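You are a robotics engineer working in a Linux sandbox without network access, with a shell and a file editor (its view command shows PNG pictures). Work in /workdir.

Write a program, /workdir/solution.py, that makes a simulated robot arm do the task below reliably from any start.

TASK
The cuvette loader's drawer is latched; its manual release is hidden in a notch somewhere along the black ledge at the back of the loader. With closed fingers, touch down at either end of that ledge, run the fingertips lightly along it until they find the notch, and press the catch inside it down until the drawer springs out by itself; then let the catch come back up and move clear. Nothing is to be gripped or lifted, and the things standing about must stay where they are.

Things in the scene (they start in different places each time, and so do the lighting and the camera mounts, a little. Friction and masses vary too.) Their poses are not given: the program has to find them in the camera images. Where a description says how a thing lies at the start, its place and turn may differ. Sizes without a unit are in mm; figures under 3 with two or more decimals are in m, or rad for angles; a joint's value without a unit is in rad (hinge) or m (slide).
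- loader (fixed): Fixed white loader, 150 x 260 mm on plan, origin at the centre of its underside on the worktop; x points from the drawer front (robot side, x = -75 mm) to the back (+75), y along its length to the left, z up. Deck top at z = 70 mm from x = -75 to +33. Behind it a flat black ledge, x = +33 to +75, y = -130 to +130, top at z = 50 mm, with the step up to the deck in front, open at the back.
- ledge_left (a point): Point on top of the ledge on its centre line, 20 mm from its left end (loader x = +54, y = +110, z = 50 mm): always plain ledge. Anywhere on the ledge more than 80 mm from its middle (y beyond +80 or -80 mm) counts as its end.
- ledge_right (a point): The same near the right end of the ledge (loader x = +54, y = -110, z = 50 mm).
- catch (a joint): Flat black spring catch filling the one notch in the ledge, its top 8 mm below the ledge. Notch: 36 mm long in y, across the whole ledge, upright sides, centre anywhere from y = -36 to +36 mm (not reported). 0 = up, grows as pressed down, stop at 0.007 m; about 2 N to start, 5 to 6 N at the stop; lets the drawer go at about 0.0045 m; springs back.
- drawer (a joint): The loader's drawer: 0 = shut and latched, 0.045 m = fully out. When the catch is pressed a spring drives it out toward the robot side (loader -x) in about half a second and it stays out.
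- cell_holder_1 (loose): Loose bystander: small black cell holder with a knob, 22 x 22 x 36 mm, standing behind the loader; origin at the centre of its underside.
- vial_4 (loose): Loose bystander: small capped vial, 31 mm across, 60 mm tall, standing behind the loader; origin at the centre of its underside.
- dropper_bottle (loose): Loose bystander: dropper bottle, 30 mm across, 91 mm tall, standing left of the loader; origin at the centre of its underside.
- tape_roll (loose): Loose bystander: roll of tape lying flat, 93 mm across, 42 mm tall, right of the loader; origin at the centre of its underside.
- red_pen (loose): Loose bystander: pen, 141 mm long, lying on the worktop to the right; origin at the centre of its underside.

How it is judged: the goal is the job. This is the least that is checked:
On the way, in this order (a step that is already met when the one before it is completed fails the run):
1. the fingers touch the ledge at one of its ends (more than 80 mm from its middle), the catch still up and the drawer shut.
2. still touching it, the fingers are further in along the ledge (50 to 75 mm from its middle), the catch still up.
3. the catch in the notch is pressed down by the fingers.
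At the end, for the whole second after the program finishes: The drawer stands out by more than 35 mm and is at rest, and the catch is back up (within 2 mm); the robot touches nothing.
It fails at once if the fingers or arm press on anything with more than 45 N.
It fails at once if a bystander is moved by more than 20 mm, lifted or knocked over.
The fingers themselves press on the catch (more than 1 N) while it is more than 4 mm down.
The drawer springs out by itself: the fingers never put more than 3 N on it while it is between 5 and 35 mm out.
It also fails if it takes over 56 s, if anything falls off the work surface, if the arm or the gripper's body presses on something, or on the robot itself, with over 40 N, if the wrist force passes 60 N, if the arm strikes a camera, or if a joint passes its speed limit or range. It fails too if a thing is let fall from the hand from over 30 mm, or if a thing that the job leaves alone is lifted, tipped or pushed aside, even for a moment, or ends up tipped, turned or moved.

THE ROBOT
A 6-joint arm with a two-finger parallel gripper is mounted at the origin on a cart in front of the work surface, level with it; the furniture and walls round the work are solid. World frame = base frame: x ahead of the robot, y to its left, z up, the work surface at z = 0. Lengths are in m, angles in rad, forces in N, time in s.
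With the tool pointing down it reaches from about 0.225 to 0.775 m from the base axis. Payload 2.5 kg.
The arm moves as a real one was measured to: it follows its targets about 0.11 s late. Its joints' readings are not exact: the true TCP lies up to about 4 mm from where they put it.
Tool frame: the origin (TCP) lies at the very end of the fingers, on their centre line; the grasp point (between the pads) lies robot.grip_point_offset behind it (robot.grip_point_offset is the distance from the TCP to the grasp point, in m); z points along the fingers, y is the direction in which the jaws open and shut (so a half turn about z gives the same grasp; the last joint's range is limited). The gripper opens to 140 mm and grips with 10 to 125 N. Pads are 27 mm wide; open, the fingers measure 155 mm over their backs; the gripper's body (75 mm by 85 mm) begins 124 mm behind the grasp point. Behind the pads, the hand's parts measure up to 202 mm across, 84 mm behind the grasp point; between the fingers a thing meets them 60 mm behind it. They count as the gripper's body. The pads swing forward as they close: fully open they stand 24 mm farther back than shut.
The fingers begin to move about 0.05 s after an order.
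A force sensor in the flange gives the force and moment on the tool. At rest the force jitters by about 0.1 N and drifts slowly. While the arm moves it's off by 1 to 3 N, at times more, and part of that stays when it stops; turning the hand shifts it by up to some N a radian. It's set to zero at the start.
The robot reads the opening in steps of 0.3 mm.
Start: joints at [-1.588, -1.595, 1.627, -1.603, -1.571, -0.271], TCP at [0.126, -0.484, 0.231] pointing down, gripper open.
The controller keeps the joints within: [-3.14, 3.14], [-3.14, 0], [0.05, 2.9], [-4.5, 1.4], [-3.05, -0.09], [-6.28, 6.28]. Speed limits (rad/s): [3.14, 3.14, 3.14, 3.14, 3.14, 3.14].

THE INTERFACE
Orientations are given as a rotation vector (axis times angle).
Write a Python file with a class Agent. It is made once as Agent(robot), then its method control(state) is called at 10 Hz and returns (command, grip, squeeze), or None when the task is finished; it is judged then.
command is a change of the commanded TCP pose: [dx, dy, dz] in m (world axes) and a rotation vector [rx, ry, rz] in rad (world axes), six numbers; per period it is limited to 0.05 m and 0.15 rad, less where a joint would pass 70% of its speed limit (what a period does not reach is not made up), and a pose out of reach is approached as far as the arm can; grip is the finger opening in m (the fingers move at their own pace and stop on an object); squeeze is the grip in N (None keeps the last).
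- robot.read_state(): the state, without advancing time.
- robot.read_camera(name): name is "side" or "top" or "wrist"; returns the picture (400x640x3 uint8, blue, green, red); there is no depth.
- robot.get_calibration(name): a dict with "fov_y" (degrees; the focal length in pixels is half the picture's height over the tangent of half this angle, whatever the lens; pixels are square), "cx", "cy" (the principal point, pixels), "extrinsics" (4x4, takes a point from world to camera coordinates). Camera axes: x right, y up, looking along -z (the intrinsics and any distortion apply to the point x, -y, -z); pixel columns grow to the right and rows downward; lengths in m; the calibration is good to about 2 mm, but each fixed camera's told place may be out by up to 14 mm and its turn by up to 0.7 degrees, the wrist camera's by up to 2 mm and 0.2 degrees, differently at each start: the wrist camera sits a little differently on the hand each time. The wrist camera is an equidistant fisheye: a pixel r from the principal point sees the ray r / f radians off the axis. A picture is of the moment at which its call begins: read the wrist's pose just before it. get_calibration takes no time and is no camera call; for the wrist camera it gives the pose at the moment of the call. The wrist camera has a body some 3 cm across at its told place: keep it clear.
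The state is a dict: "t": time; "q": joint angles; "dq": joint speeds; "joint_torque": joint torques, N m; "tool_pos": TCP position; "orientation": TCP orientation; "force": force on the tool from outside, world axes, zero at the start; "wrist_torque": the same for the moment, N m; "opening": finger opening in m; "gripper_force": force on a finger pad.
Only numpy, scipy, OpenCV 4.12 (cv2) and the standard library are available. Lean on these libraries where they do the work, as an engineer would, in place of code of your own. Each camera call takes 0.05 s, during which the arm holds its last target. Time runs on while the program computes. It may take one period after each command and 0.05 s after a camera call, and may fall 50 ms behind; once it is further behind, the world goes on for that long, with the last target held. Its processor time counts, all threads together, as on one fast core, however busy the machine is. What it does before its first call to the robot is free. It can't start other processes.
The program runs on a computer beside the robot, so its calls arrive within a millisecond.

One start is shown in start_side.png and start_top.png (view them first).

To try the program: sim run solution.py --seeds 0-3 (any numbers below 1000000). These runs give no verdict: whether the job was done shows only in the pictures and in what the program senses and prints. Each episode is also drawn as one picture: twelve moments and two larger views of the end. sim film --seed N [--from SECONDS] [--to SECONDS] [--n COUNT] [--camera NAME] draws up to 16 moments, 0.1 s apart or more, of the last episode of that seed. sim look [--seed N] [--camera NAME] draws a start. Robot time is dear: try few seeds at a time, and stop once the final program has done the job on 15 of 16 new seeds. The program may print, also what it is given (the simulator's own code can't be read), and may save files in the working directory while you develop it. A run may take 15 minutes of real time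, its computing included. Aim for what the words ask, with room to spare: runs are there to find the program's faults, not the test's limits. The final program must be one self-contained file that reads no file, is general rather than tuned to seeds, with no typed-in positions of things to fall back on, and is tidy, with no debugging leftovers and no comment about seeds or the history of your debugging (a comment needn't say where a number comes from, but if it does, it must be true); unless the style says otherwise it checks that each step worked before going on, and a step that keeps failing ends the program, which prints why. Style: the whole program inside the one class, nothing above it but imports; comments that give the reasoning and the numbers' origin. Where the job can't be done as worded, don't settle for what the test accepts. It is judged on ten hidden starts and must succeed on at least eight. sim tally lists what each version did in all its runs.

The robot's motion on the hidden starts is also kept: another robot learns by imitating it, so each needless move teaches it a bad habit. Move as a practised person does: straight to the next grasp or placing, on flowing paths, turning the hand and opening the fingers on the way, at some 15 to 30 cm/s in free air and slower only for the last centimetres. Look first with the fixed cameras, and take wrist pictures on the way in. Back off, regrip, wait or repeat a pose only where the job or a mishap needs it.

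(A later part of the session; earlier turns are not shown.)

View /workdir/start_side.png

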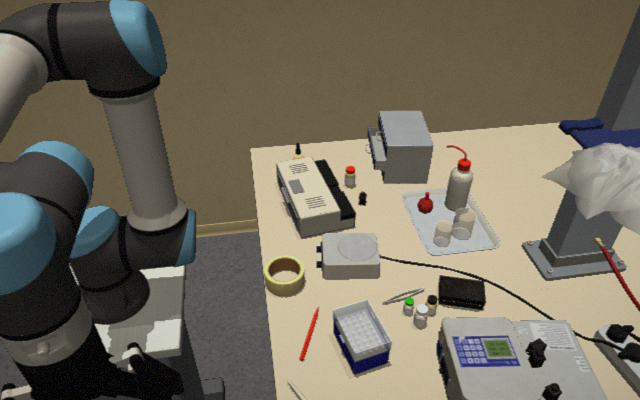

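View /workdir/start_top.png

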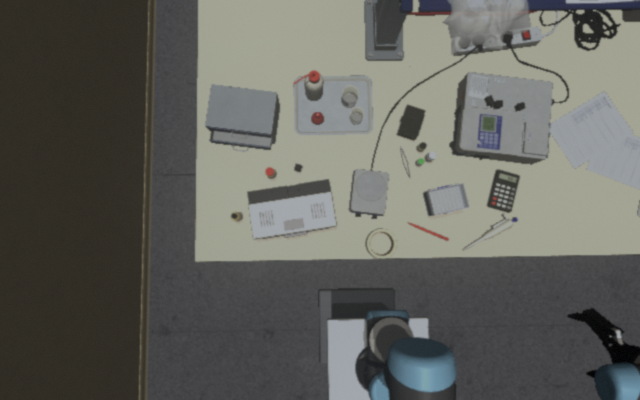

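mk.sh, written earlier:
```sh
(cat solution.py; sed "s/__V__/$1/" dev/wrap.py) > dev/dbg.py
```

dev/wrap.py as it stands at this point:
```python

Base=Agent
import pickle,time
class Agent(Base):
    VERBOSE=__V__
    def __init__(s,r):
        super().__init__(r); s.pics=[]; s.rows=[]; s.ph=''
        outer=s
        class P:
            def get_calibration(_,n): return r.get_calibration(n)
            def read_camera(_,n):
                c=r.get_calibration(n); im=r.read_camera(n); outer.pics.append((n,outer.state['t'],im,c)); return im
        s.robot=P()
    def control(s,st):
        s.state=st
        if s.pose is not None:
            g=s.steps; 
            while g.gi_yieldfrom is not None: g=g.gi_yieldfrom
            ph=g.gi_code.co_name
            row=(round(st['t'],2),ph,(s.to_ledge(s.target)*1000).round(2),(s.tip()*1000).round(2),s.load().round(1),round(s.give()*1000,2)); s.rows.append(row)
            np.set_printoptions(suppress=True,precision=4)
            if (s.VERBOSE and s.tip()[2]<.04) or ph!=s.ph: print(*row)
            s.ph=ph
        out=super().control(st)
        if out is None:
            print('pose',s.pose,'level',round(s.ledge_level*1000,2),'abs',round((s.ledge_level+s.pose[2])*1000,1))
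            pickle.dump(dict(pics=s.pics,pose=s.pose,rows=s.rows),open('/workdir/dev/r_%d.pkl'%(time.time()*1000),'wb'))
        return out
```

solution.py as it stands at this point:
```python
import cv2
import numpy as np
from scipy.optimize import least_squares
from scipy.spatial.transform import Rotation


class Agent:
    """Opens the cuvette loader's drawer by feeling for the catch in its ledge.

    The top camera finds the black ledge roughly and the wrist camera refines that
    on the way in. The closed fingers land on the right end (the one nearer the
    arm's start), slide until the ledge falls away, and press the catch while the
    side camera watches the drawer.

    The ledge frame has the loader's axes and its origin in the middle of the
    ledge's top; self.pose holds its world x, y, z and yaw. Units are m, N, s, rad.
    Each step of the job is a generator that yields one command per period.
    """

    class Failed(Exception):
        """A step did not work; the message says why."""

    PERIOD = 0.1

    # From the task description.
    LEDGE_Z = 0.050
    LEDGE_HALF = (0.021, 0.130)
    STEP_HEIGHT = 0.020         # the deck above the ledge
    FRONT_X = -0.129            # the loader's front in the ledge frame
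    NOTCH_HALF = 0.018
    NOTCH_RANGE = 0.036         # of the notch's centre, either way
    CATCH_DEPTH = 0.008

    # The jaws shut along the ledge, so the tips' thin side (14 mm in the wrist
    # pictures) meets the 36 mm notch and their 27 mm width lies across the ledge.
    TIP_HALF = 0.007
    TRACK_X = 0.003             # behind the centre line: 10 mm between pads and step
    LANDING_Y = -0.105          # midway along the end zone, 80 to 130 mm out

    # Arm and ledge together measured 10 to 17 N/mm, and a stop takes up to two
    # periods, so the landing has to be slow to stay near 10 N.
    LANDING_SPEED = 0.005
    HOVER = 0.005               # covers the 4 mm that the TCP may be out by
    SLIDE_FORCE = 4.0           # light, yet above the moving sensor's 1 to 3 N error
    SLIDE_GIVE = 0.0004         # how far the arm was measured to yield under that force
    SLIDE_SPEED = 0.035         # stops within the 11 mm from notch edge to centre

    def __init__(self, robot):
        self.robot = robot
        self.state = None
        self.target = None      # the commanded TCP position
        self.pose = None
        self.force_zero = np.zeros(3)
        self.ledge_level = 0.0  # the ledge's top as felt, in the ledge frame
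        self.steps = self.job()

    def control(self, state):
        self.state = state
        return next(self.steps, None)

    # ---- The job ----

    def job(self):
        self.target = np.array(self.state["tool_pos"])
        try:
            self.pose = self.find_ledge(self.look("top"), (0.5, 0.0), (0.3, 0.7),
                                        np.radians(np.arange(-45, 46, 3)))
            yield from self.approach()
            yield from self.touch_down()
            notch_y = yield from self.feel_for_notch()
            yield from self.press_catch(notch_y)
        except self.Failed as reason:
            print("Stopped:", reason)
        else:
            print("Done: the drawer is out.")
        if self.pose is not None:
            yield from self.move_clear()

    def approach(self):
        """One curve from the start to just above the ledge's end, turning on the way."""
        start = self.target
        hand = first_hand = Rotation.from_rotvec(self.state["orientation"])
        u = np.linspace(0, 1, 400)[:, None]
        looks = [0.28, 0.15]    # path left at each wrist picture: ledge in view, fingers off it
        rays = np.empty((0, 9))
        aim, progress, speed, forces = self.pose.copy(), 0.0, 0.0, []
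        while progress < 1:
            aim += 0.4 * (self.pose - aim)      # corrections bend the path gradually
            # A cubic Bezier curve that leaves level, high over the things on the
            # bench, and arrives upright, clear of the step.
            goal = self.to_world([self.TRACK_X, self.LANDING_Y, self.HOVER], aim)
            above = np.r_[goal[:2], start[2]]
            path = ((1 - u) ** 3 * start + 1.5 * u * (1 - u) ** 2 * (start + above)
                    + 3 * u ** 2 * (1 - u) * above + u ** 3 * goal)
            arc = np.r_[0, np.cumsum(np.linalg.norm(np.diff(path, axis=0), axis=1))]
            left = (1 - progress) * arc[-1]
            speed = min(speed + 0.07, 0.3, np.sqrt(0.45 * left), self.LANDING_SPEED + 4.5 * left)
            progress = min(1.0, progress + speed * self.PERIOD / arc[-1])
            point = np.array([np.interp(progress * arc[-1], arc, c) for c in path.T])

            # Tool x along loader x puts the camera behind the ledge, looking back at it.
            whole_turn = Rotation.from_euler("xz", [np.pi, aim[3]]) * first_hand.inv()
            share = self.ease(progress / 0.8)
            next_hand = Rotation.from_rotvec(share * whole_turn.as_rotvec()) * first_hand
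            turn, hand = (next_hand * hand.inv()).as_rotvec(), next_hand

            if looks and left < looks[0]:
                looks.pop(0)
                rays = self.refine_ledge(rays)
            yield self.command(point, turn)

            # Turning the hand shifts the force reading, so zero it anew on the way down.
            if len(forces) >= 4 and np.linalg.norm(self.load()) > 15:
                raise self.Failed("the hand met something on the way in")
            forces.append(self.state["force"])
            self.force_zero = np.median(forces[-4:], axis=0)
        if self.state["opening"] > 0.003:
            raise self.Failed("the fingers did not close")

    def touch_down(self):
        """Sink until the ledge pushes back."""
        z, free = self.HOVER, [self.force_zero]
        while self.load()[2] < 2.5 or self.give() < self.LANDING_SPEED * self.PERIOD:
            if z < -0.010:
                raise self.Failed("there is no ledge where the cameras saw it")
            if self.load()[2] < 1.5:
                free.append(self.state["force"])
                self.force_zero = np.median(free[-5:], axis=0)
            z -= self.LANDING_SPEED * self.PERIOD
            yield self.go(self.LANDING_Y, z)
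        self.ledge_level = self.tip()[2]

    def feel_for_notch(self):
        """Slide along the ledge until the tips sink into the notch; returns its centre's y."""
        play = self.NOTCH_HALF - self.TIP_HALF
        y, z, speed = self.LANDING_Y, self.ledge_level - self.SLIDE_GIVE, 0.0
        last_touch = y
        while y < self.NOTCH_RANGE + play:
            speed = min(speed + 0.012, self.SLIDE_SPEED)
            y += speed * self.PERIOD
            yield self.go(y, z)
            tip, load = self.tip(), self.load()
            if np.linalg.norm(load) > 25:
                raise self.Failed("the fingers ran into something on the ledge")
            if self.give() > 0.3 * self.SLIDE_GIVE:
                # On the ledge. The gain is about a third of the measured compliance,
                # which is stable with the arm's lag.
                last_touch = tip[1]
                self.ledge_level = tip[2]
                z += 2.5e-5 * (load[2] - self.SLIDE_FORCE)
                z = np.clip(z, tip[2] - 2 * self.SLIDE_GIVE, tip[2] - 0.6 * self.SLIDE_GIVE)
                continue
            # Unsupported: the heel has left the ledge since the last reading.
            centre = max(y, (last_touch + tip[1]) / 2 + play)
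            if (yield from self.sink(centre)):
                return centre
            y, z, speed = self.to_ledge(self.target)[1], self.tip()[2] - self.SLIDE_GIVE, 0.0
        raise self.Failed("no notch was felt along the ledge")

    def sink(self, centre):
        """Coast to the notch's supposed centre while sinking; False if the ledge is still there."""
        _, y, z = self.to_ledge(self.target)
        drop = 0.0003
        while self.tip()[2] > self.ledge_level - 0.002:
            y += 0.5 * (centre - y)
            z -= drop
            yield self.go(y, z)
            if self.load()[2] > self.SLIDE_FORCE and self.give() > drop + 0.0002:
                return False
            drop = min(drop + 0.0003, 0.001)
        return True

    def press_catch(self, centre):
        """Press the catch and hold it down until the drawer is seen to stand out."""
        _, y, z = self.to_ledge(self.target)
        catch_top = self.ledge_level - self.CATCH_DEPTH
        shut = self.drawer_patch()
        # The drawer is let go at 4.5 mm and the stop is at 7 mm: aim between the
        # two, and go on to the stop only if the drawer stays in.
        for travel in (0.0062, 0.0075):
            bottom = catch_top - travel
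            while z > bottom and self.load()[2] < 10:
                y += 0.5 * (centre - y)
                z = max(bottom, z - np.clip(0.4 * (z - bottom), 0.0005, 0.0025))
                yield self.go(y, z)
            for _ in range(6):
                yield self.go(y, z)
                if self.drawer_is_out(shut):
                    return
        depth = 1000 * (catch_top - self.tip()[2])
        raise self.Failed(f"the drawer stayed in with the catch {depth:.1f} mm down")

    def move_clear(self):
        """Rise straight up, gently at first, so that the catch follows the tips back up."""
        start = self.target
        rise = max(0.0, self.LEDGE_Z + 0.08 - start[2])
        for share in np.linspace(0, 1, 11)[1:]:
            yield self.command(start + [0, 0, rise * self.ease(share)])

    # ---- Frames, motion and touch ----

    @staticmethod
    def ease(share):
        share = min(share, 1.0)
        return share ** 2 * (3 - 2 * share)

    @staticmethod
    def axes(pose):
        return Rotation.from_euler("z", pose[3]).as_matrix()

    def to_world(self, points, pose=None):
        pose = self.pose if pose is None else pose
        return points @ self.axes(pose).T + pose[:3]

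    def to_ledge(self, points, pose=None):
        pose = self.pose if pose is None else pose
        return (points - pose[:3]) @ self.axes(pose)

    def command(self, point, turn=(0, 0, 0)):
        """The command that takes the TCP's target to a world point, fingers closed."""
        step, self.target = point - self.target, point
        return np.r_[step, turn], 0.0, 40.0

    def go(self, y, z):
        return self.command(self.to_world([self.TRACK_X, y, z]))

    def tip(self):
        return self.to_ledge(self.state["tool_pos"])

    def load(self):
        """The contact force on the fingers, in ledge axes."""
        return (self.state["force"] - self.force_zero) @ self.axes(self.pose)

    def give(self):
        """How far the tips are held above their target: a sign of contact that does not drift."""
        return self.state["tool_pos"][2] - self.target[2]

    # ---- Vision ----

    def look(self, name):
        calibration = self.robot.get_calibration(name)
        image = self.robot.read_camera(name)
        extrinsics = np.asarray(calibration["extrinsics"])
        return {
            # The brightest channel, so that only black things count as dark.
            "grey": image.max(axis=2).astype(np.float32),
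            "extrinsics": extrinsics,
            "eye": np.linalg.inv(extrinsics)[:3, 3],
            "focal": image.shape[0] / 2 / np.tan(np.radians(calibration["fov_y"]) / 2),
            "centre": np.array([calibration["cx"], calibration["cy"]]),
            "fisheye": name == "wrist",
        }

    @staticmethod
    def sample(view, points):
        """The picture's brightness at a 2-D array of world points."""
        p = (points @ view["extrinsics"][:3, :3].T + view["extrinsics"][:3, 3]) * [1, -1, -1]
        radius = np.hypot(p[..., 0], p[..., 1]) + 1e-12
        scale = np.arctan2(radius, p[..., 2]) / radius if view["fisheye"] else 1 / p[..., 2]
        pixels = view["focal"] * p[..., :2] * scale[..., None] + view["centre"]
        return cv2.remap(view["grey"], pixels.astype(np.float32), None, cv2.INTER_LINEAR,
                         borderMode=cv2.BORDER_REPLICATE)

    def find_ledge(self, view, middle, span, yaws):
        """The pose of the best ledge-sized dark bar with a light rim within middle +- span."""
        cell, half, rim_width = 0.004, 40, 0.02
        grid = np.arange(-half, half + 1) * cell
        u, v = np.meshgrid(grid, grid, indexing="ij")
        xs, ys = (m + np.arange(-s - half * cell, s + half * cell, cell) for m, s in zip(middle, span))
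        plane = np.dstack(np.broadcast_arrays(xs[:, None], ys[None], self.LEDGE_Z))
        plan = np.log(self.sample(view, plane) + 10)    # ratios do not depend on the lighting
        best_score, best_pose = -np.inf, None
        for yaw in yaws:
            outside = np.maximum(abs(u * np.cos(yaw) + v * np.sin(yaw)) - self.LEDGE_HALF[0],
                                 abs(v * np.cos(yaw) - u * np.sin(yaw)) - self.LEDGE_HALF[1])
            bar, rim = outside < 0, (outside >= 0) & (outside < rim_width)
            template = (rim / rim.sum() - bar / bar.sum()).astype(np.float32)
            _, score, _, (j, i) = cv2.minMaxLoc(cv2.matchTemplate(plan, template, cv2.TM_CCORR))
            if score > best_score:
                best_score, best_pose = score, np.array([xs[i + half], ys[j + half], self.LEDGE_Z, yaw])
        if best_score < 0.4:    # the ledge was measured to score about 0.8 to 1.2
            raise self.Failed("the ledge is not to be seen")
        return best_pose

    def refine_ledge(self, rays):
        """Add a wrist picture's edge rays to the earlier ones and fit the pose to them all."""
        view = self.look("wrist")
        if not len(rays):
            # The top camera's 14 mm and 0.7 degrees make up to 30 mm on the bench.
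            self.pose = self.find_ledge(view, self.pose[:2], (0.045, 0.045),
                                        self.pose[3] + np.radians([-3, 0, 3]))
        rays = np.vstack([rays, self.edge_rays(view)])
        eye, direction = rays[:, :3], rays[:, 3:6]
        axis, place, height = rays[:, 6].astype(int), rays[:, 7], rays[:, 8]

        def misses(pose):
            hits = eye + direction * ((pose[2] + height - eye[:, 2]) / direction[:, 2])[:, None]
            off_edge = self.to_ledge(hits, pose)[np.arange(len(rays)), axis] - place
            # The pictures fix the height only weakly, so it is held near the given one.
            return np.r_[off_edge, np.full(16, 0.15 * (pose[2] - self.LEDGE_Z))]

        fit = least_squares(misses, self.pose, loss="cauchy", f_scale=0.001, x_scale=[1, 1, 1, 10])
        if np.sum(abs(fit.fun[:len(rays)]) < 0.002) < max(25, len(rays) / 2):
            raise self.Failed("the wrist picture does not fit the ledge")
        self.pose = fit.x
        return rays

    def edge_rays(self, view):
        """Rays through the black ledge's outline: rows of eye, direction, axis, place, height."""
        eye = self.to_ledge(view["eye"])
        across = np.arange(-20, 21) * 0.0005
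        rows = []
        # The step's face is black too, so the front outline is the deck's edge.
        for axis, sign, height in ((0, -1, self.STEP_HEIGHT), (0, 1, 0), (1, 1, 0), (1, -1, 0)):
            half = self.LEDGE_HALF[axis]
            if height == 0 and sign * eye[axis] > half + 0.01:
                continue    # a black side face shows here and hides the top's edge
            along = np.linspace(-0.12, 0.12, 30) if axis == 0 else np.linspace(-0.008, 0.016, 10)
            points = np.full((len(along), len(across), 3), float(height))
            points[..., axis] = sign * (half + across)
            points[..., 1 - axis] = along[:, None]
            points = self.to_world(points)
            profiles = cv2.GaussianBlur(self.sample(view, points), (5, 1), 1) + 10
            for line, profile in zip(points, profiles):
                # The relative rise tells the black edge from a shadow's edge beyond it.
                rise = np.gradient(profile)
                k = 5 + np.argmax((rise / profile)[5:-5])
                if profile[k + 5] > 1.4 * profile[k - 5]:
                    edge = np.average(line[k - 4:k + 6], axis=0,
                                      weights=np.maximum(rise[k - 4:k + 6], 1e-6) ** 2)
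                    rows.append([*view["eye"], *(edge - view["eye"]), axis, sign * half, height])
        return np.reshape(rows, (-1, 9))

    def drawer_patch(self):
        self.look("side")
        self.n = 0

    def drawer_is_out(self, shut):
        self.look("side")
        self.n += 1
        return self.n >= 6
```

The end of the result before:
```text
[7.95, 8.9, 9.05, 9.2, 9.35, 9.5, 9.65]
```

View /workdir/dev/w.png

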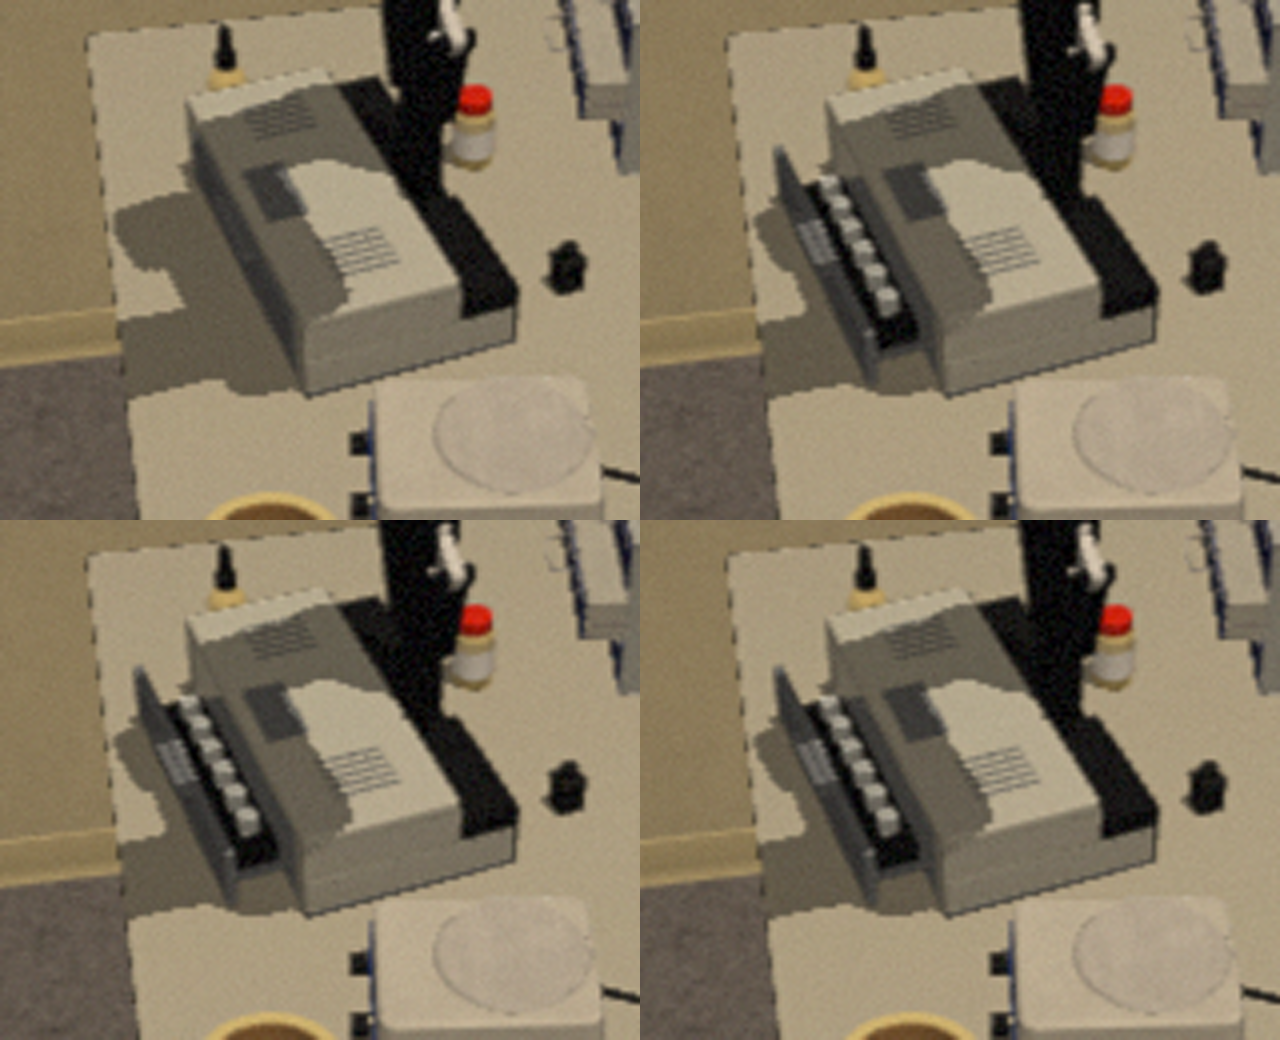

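```bash
cd /workdir; python3 - <<'E'
s=open('solution.py').read()
i=s.index('    def drawer_patch')
s=s[:i]+'''    def drawer_patch(self):
        """The side camera's view of the space before the loader, in 2 mm rows along its front."""
        # The drawer's 45 mm of travel, with 30 mm either side for the camera's error.
        x = self.FRONT_X + np.arange(-0.075, 0.030, 0.002)
        y = np.arange(-0.07, 0.07, 0.002)
        points = np.dstack(np.broadcast_arrays(x[:, None], y[None], -0.01))
        patch = self.sample(self.look("side"), self.to_world(points))
        return np.log(cv2.GaussianBlur(patch, (0, 0), 1) + 10)

    def drawer_strip(self, shut):
        """The width of the strip that has changed since the drawer was shut."""
        changed = abs(self.drawer_patch() - shut) > 0.15
        return 0.002 * np.sum(changed.mean(axis=1) > 0.4)
'''
s=s.replace("if self.drawer_is_out(shut):","if self.drawer_strip(shut) > 0.025:")
open('solution.py','w').write(s)
s=open('dev/wrap.py').read()
s=s.replace("    def control(s,st):","""    def drawer_strip(s,shut):
        w=super().drawer_strip(shut); print('strip',w,s.tip()[2]-s.ledge_level,s.load().round(1)); return w
    def control(s,st):""")
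open('dev/wrap.py','w').write(s)
E
sh dev/mk.sh 0; sim run dev/dbg.py --seeds 0,2,3,4 || sim run dev/dbg.py --seeds 2-5
```

```text
seed 0: ran (12.75 s)
  peaks (forces smoothed over 0.04 s; joint_speed as a share of its limit): {'wrist_N': 20.02, 'joint_speed': 0.28}
  printed:
    0.15 approach [-221.81 -817.89  181.2 ] [-223.5  -823.21  181.14] [-0.5 -0.5 -0.3] -0.06
    3.85 touch_down [   3.  -105.     4.5] [   2.98 -105.02    5.11] [ 0.1 -0.4  0.8] 0.61
    5.15 feel_for_notch [   3.  -103.8   -1.3] [   3.06 -104.85   -0.93] [-5.7 -4.5 11.7] 0.37
    7.05 sink [  3.   -39.12  -1.59] [  3.16 -42.31  -1.23] [-0.2 -4.2  3.7] 0.36
    7.25 feel_for_notch [  3.   -36.54  -1.72] [  3.63 -39.01  -1.32] [-1.  -9.8 10.5] 0.4
    9.15 sink [ 3.   28.17 -2.05] [ 3.01 25.18 -1.79] [ 0.2 -0.4  0.1] 0.26
    9.6 press_catch [ 3.   30.79 -7.05] [ 3.04 30.65 -4.95] [ 0.6 -0.7  0.9] 2.1
    strip 0.046 -0.013864324107226487 [-1.  -1.6  4.9]
    Done: the drawer is out.
    10.55 move_clear [  3.    30.96 -12.95] [  3.06  30.91 -14.9 ] [-0.5 -1.3  4.3] -1.95
    pose [ 0.5042  0.2779  0.0484 -0.205 ] level -1.47 abs 46.9
seed 2: stopped at 9.51 s: the force at the wrist passed 60 N (9.51 s)
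  peaks (forces smoothed over 0.04 s; joint_speed as a share of its limit): {'wrist_N': 60.93, 'joint_speed': 0.28}
  printed:
    0.15 approach [-281.43 -824.14  181.2 ] [-283.5  -829.33  181.14] [-0.6 -0.8 -0.5] -0.05
    3.95 touch_down [   3.  -105.     4.5] [   2.98 -105.02    5.05] [0.2 0.1 0.3] 0.55
    5.25 feel_for_notch [   3.   -103.8    -1.04] [   3.07 -104.85   -0.65] [-6.4 -4.5 14.2] 0.39
    9.35 sink [ 3.   37.57 -2.61] [ 3.17 31.21 -2.47] [ -9.3 -36.2  18.2] 0.14
seed 3: ran (11.75 s)
  peaks (forces smoothed over 0.04 s; joint_speed as a share of its limit): {'wrist_N': 11.36, 'joint_speed': 0.27}
  printed:
    0.15 approach [-464.84 -790.76  181.2 ] [-468.   -795.37  181.14] [-0.9 -0.8 -0.4] -0.05
    4.15 touch_down [   3.  -105.     4.5] [   2.97 -105.02    5.05] [ 0.3 -0.3  0.1] 0.55
    5.15 feel_for_notch [   3.   -103.8     0.37] [   3.06 -104.87    0.76] [-4.8 -3.1  9.4] 0.39
    8.15 sink [ 3.   -0.55 -0.66] [ 3.   -3.57 -0.39] [ 0.5 -0.8 -1. ] 0.27
    8.6 press_catch [ 3.    2.12 -5.66] [ 3.04  1.97 -3.56] [ 0.7 -0.3 -0.8] 2.1
    strip 0.058 -0.013790934361241331 [-1.3 -1.3  4. ]
    Done: the drawer is out.
    9.55 move_clear [  3.     2.3  -11.57] [  3.06   2.24 -13.48] [-1.  -1.2  3.5] -1.9
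    pose [0.5513 0.3494 0.0463 0.0402] level -0.12 abs 46.2
seed 4: ran (10.65 s)
  peaks (forces smoothed over 0.04 s; joint_speed as a share of its limit): {'wrist_N': 13.46, 'joint_speed': 0.3}
  printed:
    0.15 approach [-206.51 -871.75  181.2 ] [-208.   -877.14  181.14] [ 0.7 -1.   0.4] -0.06
    4.05 touch_down [   3.  -105.     4.5] [   2.98 -105.02    5.04] [ 0.5 -0.2 -0.1] 0.54
    4.35 feel_for_notch [   3.  -103.8    3.7] [   3.04 -104.86    4.07] [-4.3 -4.7 10.9] 0.36
    7.05 sink [  3.   -11.06   3.01] [  3.01 -14.08   3.28] [ 0.2 -0.3  0.3] 0.27
    7.5 press_catch [ 3.   -8.4  -1.99] [ 3.03 -8.55  0.11] [ 0.2 -0.2  0. ] 2.1
    strip 0.054 -0.013847035008909755 [-0.4 -0.4  4.1]
    Done: the drawer is out.
    8.45 move_clear [ 3.   -8.23 -7.93] [ 3.05 -8.29 -9.87] [-0.6 -0.4  3.1] -1.94
    pose [ 0.5199  0.3337  0.0432 -0.1789] level 3.55 abs 46.8
seed 0 drawn, picture: /workdir/pics/film_15_0.png
seed 2 drawn, picture: /workdir/pics/film_15_2.png
seed 3 drawn, picture: /workdir/pics/film_15_3.png
seed 4 drawn, picture: /workdir/pics/film_15_4.png
4 run
```

```bash
cd /workdir; cat > dev/rows.py <<'E'
import pickle,glob,sys,numpy as np
np.set_printoptions(suppress=True,precision=2)
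for f in sorted(glob.glob('dev/r_*.pkl')):
    d=pickle.load(open(f,'rb'))
    if abs(d['pose'][0]-float(sys.argv[1]))<1e-4:
        for r in d['rows']:
            if r[1]!='approach':print(*r)
E
python3 dev/rows.py 0.5042; sh dev/mk.sh 1; sim run dev/dbg.py --seeds 2
```

```text
3.85 touch_down [   3.  -105.     4.5] [   2.98 -105.02    5.11] [ 0.1 -0.4  0.8] 0.61
3.95 touch_down [   3. -105.    4.] [   2.99 -105.      4.51] [-0.1 -0.1  0.5] 0.51
4.05 touch_down [   3.  -105.     3.5] [   3. -105.    4.] [-0.1  0.   0.2] 0.5
4.15 touch_down [   3. -105.    3.] [   3.  -105.     3.5] [-0.3  0.3  0.4] 0.5
4.25 touch_down [   3.  -105.     2.5] [   3.01 -105.      3.01] [0.4 0.2 0.4] 0.51
4.35 touch_down [   3. -105.    2.] [   3.01 -105.      2.51] [ 0.2 -0.2 -0.2] 0.51
4.45 touch_down [   3.  -105.     1.5] [   3.01 -105.      2.01] [ 0.2  0.2 -0.3] 0.51
4.55 touch_down [   3. -105.    1.] [   3.  -105.     1.5] [0.2 0.1 0.3] 0.5
4.65 touch_down [   3.  -105.     0.5] [   3.   -105.      1.01] [ 0.  -0.1 -0.2] 0.51
4.75 touch_down [   3. -105.    0.] [   3.01 -104.99    0.51] [-0.1 -0.6  0.5] 0.51
4.85 touch_down [   3.  -105.    -0.5] [   3.   -105.      0.01] [ 0.  -0.6 -0.1] 0.51
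4.95 touch_down [   3. -105.   -1.] [   3.   -105.     -0.49] [-0.1  0.1 -0.2] 0.51
5.05 touch_down [   3.  -105.    -1.5] [   3.03 -104.99   -0.9 ] [-3.2 -1.2  7.3] 0.6
5.15 feel_for_notch [   3.  -103.8   -1.3] [   3.06 -104.85   -0.93] [-5.7 -4.5 11.7] 0.37
5.25 feel_for_notch [   3.   -101.4    -1.17] [   3.12 -104.35   -0.9 ] [-2.3 -8.6  8.3] 0.28
5.35 feel_for_notch [  3.   -97.9   -1.14] [   3.36 -101.63   -0.87] [-0.  -3.9  4.8] 0.27
5.45 feel_for_notch [  3.   -94.4   -1.12] [  3.34 -98.32  -0.88] [-0.  -4.3  4.3] 0.24
5.55 feel_for_notch [  3.   -90.9   -1.12] [  3.31 -94.82  -0.89] [ 0.3 -3.7  4.4] 0.23
5.65 feel_for_notch [  3.   -87.4   -1.13] [  3.3  -91.31  -0.89] [-0.6 -3.8  3.9] 0.24
5.75 feel_for_notch [  3.   -83.9   -1.13] [  3.29 -87.8   -0.9 ] [ 0.6 -4.   3.8] 0.22
5.85 feel_for_notch [  3.   -80.4   -1.14] [  3.28 -84.3   -0.91] [ 0.3 -3.4  3.2] 0.23
5.95 feel_for_notch [  3.   -76.9   -1.16] [  3.28 -80.8   -0.93] [ 1.1 -3.9  3.6] 0.24
6.05 feel_for_notch [  3.   -73.4   -1.18] [  3.29 -77.31  -0.94] [-0.1 -3.7  3.8] 0.23
6.15 feel_for_notch [  3.   -69.9   -1.18] [  3.29 -73.81  -0.95] [ 0.3 -3.4  3.6] 0.23
6.25 feel_for_notch [  3.   -66.4   -1.19] [  3.3  -70.31  -0.96] [-0.1 -4.   3.5] 0.23
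6.35 feel_for_notch [  3.  -62.9  -1.2] [  3.29 -66.8   -0.97] [ 0.2 -3.4  4.1] 0.24
6.45 feel_for_notch [  3.   -59.4   -1.21] [  3.3  -63.3   -0.98] [ 0.  -3.5  3.7] 0.23
6.55 feel_for_notch [  3.   -55.9   -1.22] [  3.3  -59.8   -0.98] [-0.4 -4.3  3.6] 0.23
6.65 feel_for_notch [  3.   -52.4   -1.23] [  3.29 -56.28  -1.  ] [ 0.3 -3.5  3.3] 0.23
6.75 feel_for_notch [  3.   -48.9   -1.25] [  3.28 -52.76  -1.01] [ 0.1 -3.   3.6] 0.23
6.85 feel_for_notch [  3.   -45.4   -1.26] [  3.24 -49.19  -1.05] [ 0.5 -2.4  2.7] 0.21
6.95 feel_for_notch [  3.   -41.9   -1.29] [  3.07 -45.5   -1.19] [-0.6 -1.7  2. ] 0.1
7.05 sink [  3.   -39.12  -1.59] [  3.16 -42.31  -1.23] [-0.2 -4.2  3.7] 0.36
7.15 sink [  3.   -37.74  -2.19] [  3.4  -40.18  -1.32] [ -2.7 -10.1  12.6] 0.87
7.25 feel_for_notch [  3.   -36.54  -1.72] [  3.63 -39.01  -1.32] [-1.  -9.8 10.5] 0.4
7.35 feel_for_notch [  3.   -34.14  -1.56] [  3.56 -36.91  -1.28] [ 1.  -5.1  5.6] 0.28
7.45 feel_for_notch [  3.   -30.64  -1.52] [  3.4  -34.33  -1.27] [ 0.7 -4.4  3.7] 0.25
7.55 feel_for_notch [  3.   -27.14  -1.52] [  3.33 -31.02  -1.27] [ 0.7 -3.2  3.9] 0.25
7.65 feel_for_notch [  3.   -23.64  -1.53] [  3.31 -27.54  -1.29] [ 0.4 -3.9  3.7] 0.24
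7.75 feel_for_notch [  3.   -20.14  -1.53] [  3.31 -24.03  -1.29] [ 0.  -3.4  3.5] 0.24
7.85 feel_for_notch [  3.   -16.64  -1.55] [  3.3  -20.53  -1.3 ] [ 0.7 -3.7  4. ] 0.25
7.95 feel_for_notch [  3.   -13.14  -1.55] [  3.3  -17.03  -1.31] [ 0.1 -3.6  3.8] 0.24
8.05 feel_for_notch [ 3.   -9.64 -1.55] [  3.29 -13.52  -1.32] [ 0.4 -2.9  3.3] 0.23
8.15 feel_for_notch [ 3.   -6.14 -1.57] [  3.29 -10.02  -1.33] [-0.1 -3.7  3.8] 0.24
8.25 feel_for_notch [ 3.   -2.64 -1.57] [ 3.29 -6.52 -1.34] [ 0.  -4.5  4.2] 0.23
8.35 feel_for_notch [ 3.    0.86 -1.58] [ 3.29 -3.02 -1.35] [-0.3 -4.7  4.6] 0.24
8.45 feel_for_notch [ 3.    4.36 -1.59] [ 3.28  0.49 -1.36] [-0.4 -3.6  4.2] 0.22
8.55 feel_for_notch [ 3.    7.86 -1.6 ] [ 3.28  4.   -1.37] [ 0.1 -3.4  3.4] 0.24
8.65 feel_for_notch [ 3.   11.36 -1.62] [ 3.28  7.5  -1.38] [ 0.2 -4.6  3.2] 0.24
8.75 feel_for_notch [ 3.   14.86 -1.64] [ 3.28 11.01 -1.39] [ 0.6 -3.1  3.3] 0.25
8.85 feel_for_notch [ 3.   18.36 -1.66] [ 3.27 14.53 -1.42] [-0.2 -2.7  2.8] 0.24
8.95 feel_for_notch [ 3.   21.86 -1.69] [ 3.22 18.12 -1.47] [-0.9 -2.5  1.2] 0.21
9.05 feel_for_notch [ 3.   25.36 -1.75] [ 3.03 21.81 -1.66] [-0.6 -1.5 -0.3] 0.1
9.15 sink [ 3.   28.17 -2.05] [ 3.01 25.18 -1.79] [ 0.2 -0.4  0.1] 0.26
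9.25 sink [ 3.   29.57 -2.65] [ 3.04 27.85 -2.1 ] [-0.1 -0.4  0.7] 0.56
9.35 sink [ 3.   30.27 -3.55] [ 3.01 29.38 -2.71] [ 0.7 -0.2  0.3] 0.84
9.45 sink [ 3.   30.62 -4.55] [ 3.01 30.17 -3.57] [ 0.  -0.3  0.1] 0.98
9.6 press_catch [ 3.   30.79 -7.05] [ 3.04 30.65 -4.95] [ 0.6 -0.7  0.9] 2.1
9.7 press_catch [ 3.   30.88 -9.55] [ 3.04 30.79 -7.06] [ 0.3 -0.9  0.2] 2.5
9.8 press_catch [  3.    30.92 -12.  ] [ 3.02 30.88 -9.5 ] [-0.3 -0.8  3.9] 2.5
9.9 press_catch [  3.    30.94 -13.47] [  3.07  30.92 -11.55] [-1.5 -1.4  4.9] 1.91
10.0 press_catch [  3.    30.96 -14.35] [  3.08  30.94 -13.03] [-1.3 -2.2  5.4] 1.32
10.1 press_catch [  3.    30.96 -14.88] [  3.1   30.93 -14.01] [-0.8 -1.5  4.6] 0.86
10.2 press_catch [  3.    30.96 -15.38] [  3.11  30.94 -14.61] [-0.9 -1.5  4.5] 0.77
10.3 press_catch [  3.    30.96 -15.67] [  3.11  30.94 -15.07] [-0.7 -1.9  5. ] 0.6
10.4 press_catch [  3.    30.96 -15.67] [  3.11  30.94 -15.33] [-1.  -1.6  4.9] 0.34
10.55 move_clear [  3.    30.96 -12.95] [  3.06  30.91 -14.9 ] [-0.5 -1.3  4.3] -1.95
10.65 move_clear [ 3.   30.96 -5.56] [  3.02  30.89 -11.85] [ 0.7 -1.2  2.7] -6.29
10.75 move_clear [ 3.   30.96  5.34] [ 2.92 30.89 -4.89] [-0.4 -0.8 -0.2] -10.22
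10.85 move_clear [ 3.   30.96 18.56] [ 2.95 30.93  5.66] [-0.4 -0.5 -1. ] -12.91
10.95 move_clear [ 3.   30.96 32.96] [ 3.03 30.97 18.62] [ 1.2 -0.4 -1. ] -14.34
11.05 move_clear [ 3.   30.96 47.35] [ 3.08 31.01 32.76] [ 1.2  0.3 -0.2] -14.58
11.15 move_clear [ 3.   30.96 60.58] [ 3.12 31.04 46.94] [-0.7 -0.2 -1. ] -13.64
11.25 move_clear [ 3.   30.96 71.47] [ 3.15 31.06 59.96] [-0.2  0.   0.2] -11.51
11.35 move_clear [ 3.   30.96 78.86] [ 3.17 31.07 70.66] [-0.8  0.   0.1] -8.19
11.45 move_clear [ 3.   30.96 81.58] [ 3.18 31.08 77.88] [ 0.2 -0.4 -0.6] -3.71
seed 2: stopped at 9.51 s: the force at the wrist passed 60 N (9.51 s)
  peaks (forces smoothed over 0.04 s; joint_speed as a share of its limit): {'wrist_N': 60.93, 'joint_speed': 0.28}
  printed:
    0.15 approach [-281.43 -824.14  181.2 ] [-283.5  -829.33  181.14] [-0.6 -0.8 -0.5] -0.05
    3.35 approach [   2.62 -106.35   23.01] [   1.66 -109.22   34.88] [ 1.4 -0.1  0.1] 11.87
    3.45 approach [   2.93 -105.38   14.44] [   2.43 -106.73   23.66] [-1.3  0.9 -0.8] 9.22
    3.55 approach [   3.   -105.11    9.7 ] [   2.72 -105.62   15.28] [-0.2  0.1 -0.3] 5.58
    3.65 approach [   3.01 -105.03    7.09] [   2.93 -105.19   10.28] [-0.  -0.4 -0.1] 3.2
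    3.75 approach [   3.01 -105.01    5.65] [   2.93 -105.07    7.37] [-1.   0.2  0.6] 1.72
    3.85 approach [   3.01 -105.01    5.01] [   2.96 -105.03    5.84] [-0.2  0.3  1.1] 0.83
    3.95 touch_down [   3.  -105.     4.5] [   2.98 -105.02    5.05] [0.2 0.1 0.3] 0.55
    4.05 touch_down [   3. -105.    4.] [   3.   -105.      4.51] [ 0.6 -0.6 -0.4] 0.51
    4.15 touch_down [   3.  -105.     3.5] [   3.   -105.      4.01] [ 0.1 -0.2 -0. ] 0.51
    4.25 touch_down [   3. -105.    3.] [   2.99 -105.      3.5 ] [ 0.1 -0.1 -0.1] 0.5
    4.35 touch_down [   3.  -105.     2.5] [   3.   -105.      3.01] [ 0.4  0.1 -0. ] 0.51
    4.45 touch_down [   3. -105.    2.] [   3.   -105.      2.51] [0.7 0.6 0.4] 0.51
    4.55 touch_down [   3.  -105.     1.5] [   3.   -105.      2.01] [0.4 0.5 0.4] 0.51
    4.65 touch_down [   3. -105.    1.] [   3.  -105.     1.5] [0.6 0.1 0.3] 0.5
    4.75 touch_down [   3.  -105.     0.5] [   3. -105.    1.] [-0.2  0.3 -0.1] 0.5
    4.85 touch_down [   3. -105.    0.] [   3.   -105.      0.51] [ 0.3  0.  -0.5] 0.51
    4.95 touch_down [   3.  -105.    -0.5] [   3.   -105.      0.01] [-0.2 -0.  -0.4] 0.51
    5.05 touch_down [   3. -105.   -1.] [   2.99 -105.     -0.5 ] [-0.4 -0.1 -0.1] 0.5
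    5.15 touch_down [   3.  -105.    -1.5] [   3.05 -104.98   -0.64] [-5.1 -1.9 11.8] 0.86
    5.25 feel_for_notch [   3.   -103.8    -1.04] [   3.07 -104.85   -0.65] [-6.4 -4.5 14.2] 0.39
    5.35 feel_for_notch [   3.   -101.4    -0.89] [   3.19 -104.16   -0.58] [-1.7 -5.2  5.9] 0.31
    5.45 feel_for_notch [  3.   -97.9   -0.84] [   3.34 -101.56   -0.58] [-0.6 -3.9  3.2] 0.27
    5.55 feel_for_notch [  3.   -94.4   -0.86] [  3.32 -98.26  -0.58] [-1.1 -4.   3. ] 0.29
    5.65 feel_for_notch [  3.   -90.9   -0.89] [  3.32 -94.8   -0.59] [-0.7 -3.6  2.8] 0.29
    5.75 feel_for_notch [  3.   -87.4   -0.92] [  3.34 -91.32  -0.6 ] [-0.3 -4.9  3.5] 0.31
    5.85 feel_for_notch [  3.   -83.9   -0.93] [  3.35 -87.84  -0.61] [-0.8 -5.   3.9] 0.32
    5.95 feel_for_notch [  3.   -80.4   -0.93] [  3.36 -84.34  -0.62] [-1.1 -4.   3.3] 0.32
    6.05 feel_for_notch [  3.   -76.9   -0.95] [  3.36 -80.84  -0.63] [-1.5 -3.9  4. ] 0.32
    6.15 feel_for_notch [  3.   -73.4   -0.95] [  3.36 -77.34  -0.64] [-0.5 -3.6  3.4] 0.31
    6.25 feel_for_notch [  3.   -69.9   -0.97] [  3.36 -73.84  -0.65] [ 0.2 -4.9  3.4] 0.32
    6.35 feel_for_notch [  3.   -66.4   -0.98] [  3.36 -70.34  -0.66] [-0.4 -4.1  3.4] 0.33
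    6.45 feel_for_notch [  3.  -62.9  -1. ] [  3.37 -66.84  -0.67] [-0.7 -4.5  4. ] 0.33
    6.55 feel_for_notch [  3.  -59.4  -1. ] [  3.37 -63.34  -0.68] [-0.3 -4.6  3.3] 0.32
    6.65 feel_for_notch [  3.   -55.9   -1.01] [  3.37 -59.83  -0.68] [-0.9 -4.5  3. ] 0.34
    6.75 feel_for_notch [  3.   -52.4   -1.04] [  3.37 -56.33  -0.69] [ 0.4 -3.8  3.5] 0.35
    6.85 feel_for_notch [  3.   -48.9   -1.05] [  3.37 -52.82  -0.71] [ 0.2 -4.3  4.1] 0.34
    6.95 feel_for_notch [  3.   -45.4   -1.05] [  3.35 -49.3   -0.74] [-0.5 -3.5  3.1] 0.31
    7.05 feel_for_notch [  3.   -41.9   -1.07] [  3.29 -45.7   -0.79] [-0.7 -2.6  1.6] 0.28
    7.15 feel_for_notch [  3.   -38.4   -1.13] [  3.21 -42.17  -0.9 ] [-0.4 -2.6  2.5] 0.23
    7.25 feel_for_notch [  3.   -34.9   -1.17] [  3.24 -38.72  -0.92] [-1.7 -3.6  2.4] 0.25
    7.35 feel_for_notch [  3.   -31.4   -1.21] [  3.27 -35.24  -0.93] [-1.6 -3.   2.4] 0.28
    7.45 feel_for_notch [  3.   -27.9   -1.25] [  3.3  -31.77  -0.95] [-0.6 -3.9  2.7] 0.3
    7.55 feel_for_notch [  3.   -24.4   -1.28] [  3.33 -28.3   -0.96] [-0.8 -4.5  3.5] 0.32
    7.65 feel_for_notch [  3.  -20.9  -1.3] [  3.35 -24.81  -0.98] [-1.  -4.8  3.2] 0.32
    7.75 feel_for_notch [  3.   -17.4   -1.31] [  3.35 -21.31  -0.98] [-0.5 -4.4  2.6] 0.33
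    7.85 feel_for_notch [  3.   -13.9   -1.35] [  3.36 -17.83  -1.  ] [-1.1 -4.8  3.3] 0.36
    7.95 feel_for_notch [  3.   -10.4   -1.37] [  3.38 -14.34  -1.01] [-1.  -5.2  4.1] 0.36
    8.05 feel_for_notch [ 3.   -6.9  -1.36] [  3.39 -10.84  -1.02] [-0.3 -4.1  4.3] 0.34
    8.15 feel_for_notch [ 3.   -3.4  -1.36] [ 3.38 -7.33 -1.02] [-0.3 -4.8  4.1] 0.33
    8.25 feel_for_notch [ 3.    0.1  -1.35] [ 3.37 -3.81 -1.03] [-1.  -3.9  3.5] 0.32
    8.35 feel_for_notch [ 3.    3.6  -1.37] [ 3.35 -0.28 -1.04] [-0.5 -3.7  3.4] 0.33
    8.45 feel_for_notch [ 3.    7.1  -1.38] [ 3.32  3.24 -1.07] [ 0.8 -3.9  2.4] 0.31
    8.55 feel_for_notch [ 3.   10.6  -1.42] [ 3.28  6.82 -1.13] [-0.2 -2.4  0.4] 0.3
    8.65 feel_for_notch [ 3.   14.1  -1.51] [ 3.03 10.54 -1.39] [-0.1 -1.3 -1. ] 0.12
    8.75 feel_for_notch [ 3.   17.6  -1.64] [ 3.01 14.05 -1.52] [-0.1 -1.  -1.9] 0.12
    8.85 feel_for_notch [ 3.   21.1  -1.79] [ 3.01 17.55 -1.63] [-0.5 -0.8 -0.6] 0.16
    8.95 feel_for_notch [ 3.  24.6 -1.9] [ 3.01 21.05 -1.78] [-0.5 -0.5 -1.8] 0.13
    9.05 feel_for_notch [ 3.   28.1  -2.05] [ 3.   24.56 -1.9 ] [-0.4 -1.1 -1. ] 0.15
    9.15 feel_for_notch [ 3.   31.6  -2.17] [ 3.01 28.05 -2.04] [-0.1 -1.7 -1.5] 0.13
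    9.25 feel_for_notch [ 3.   35.1  -2.31] [ 3.07 30.05 -2.31] [ -4.2 -19.4   7.3] 0.0
    9.35 sink [ 3.   37.57 -2.61] [ 3.17 31.21 -2.47] [ -9.3 -36.2  18.2] 0.14
    9.45 sink [ 3.   38.81 -3.21] [ 3.28 32.03 -2.64] [-14.6 -48.8  28. ] 0.57
seed 2 drawn, picture: /workdir/pics/film_16_2.png
1 run
```

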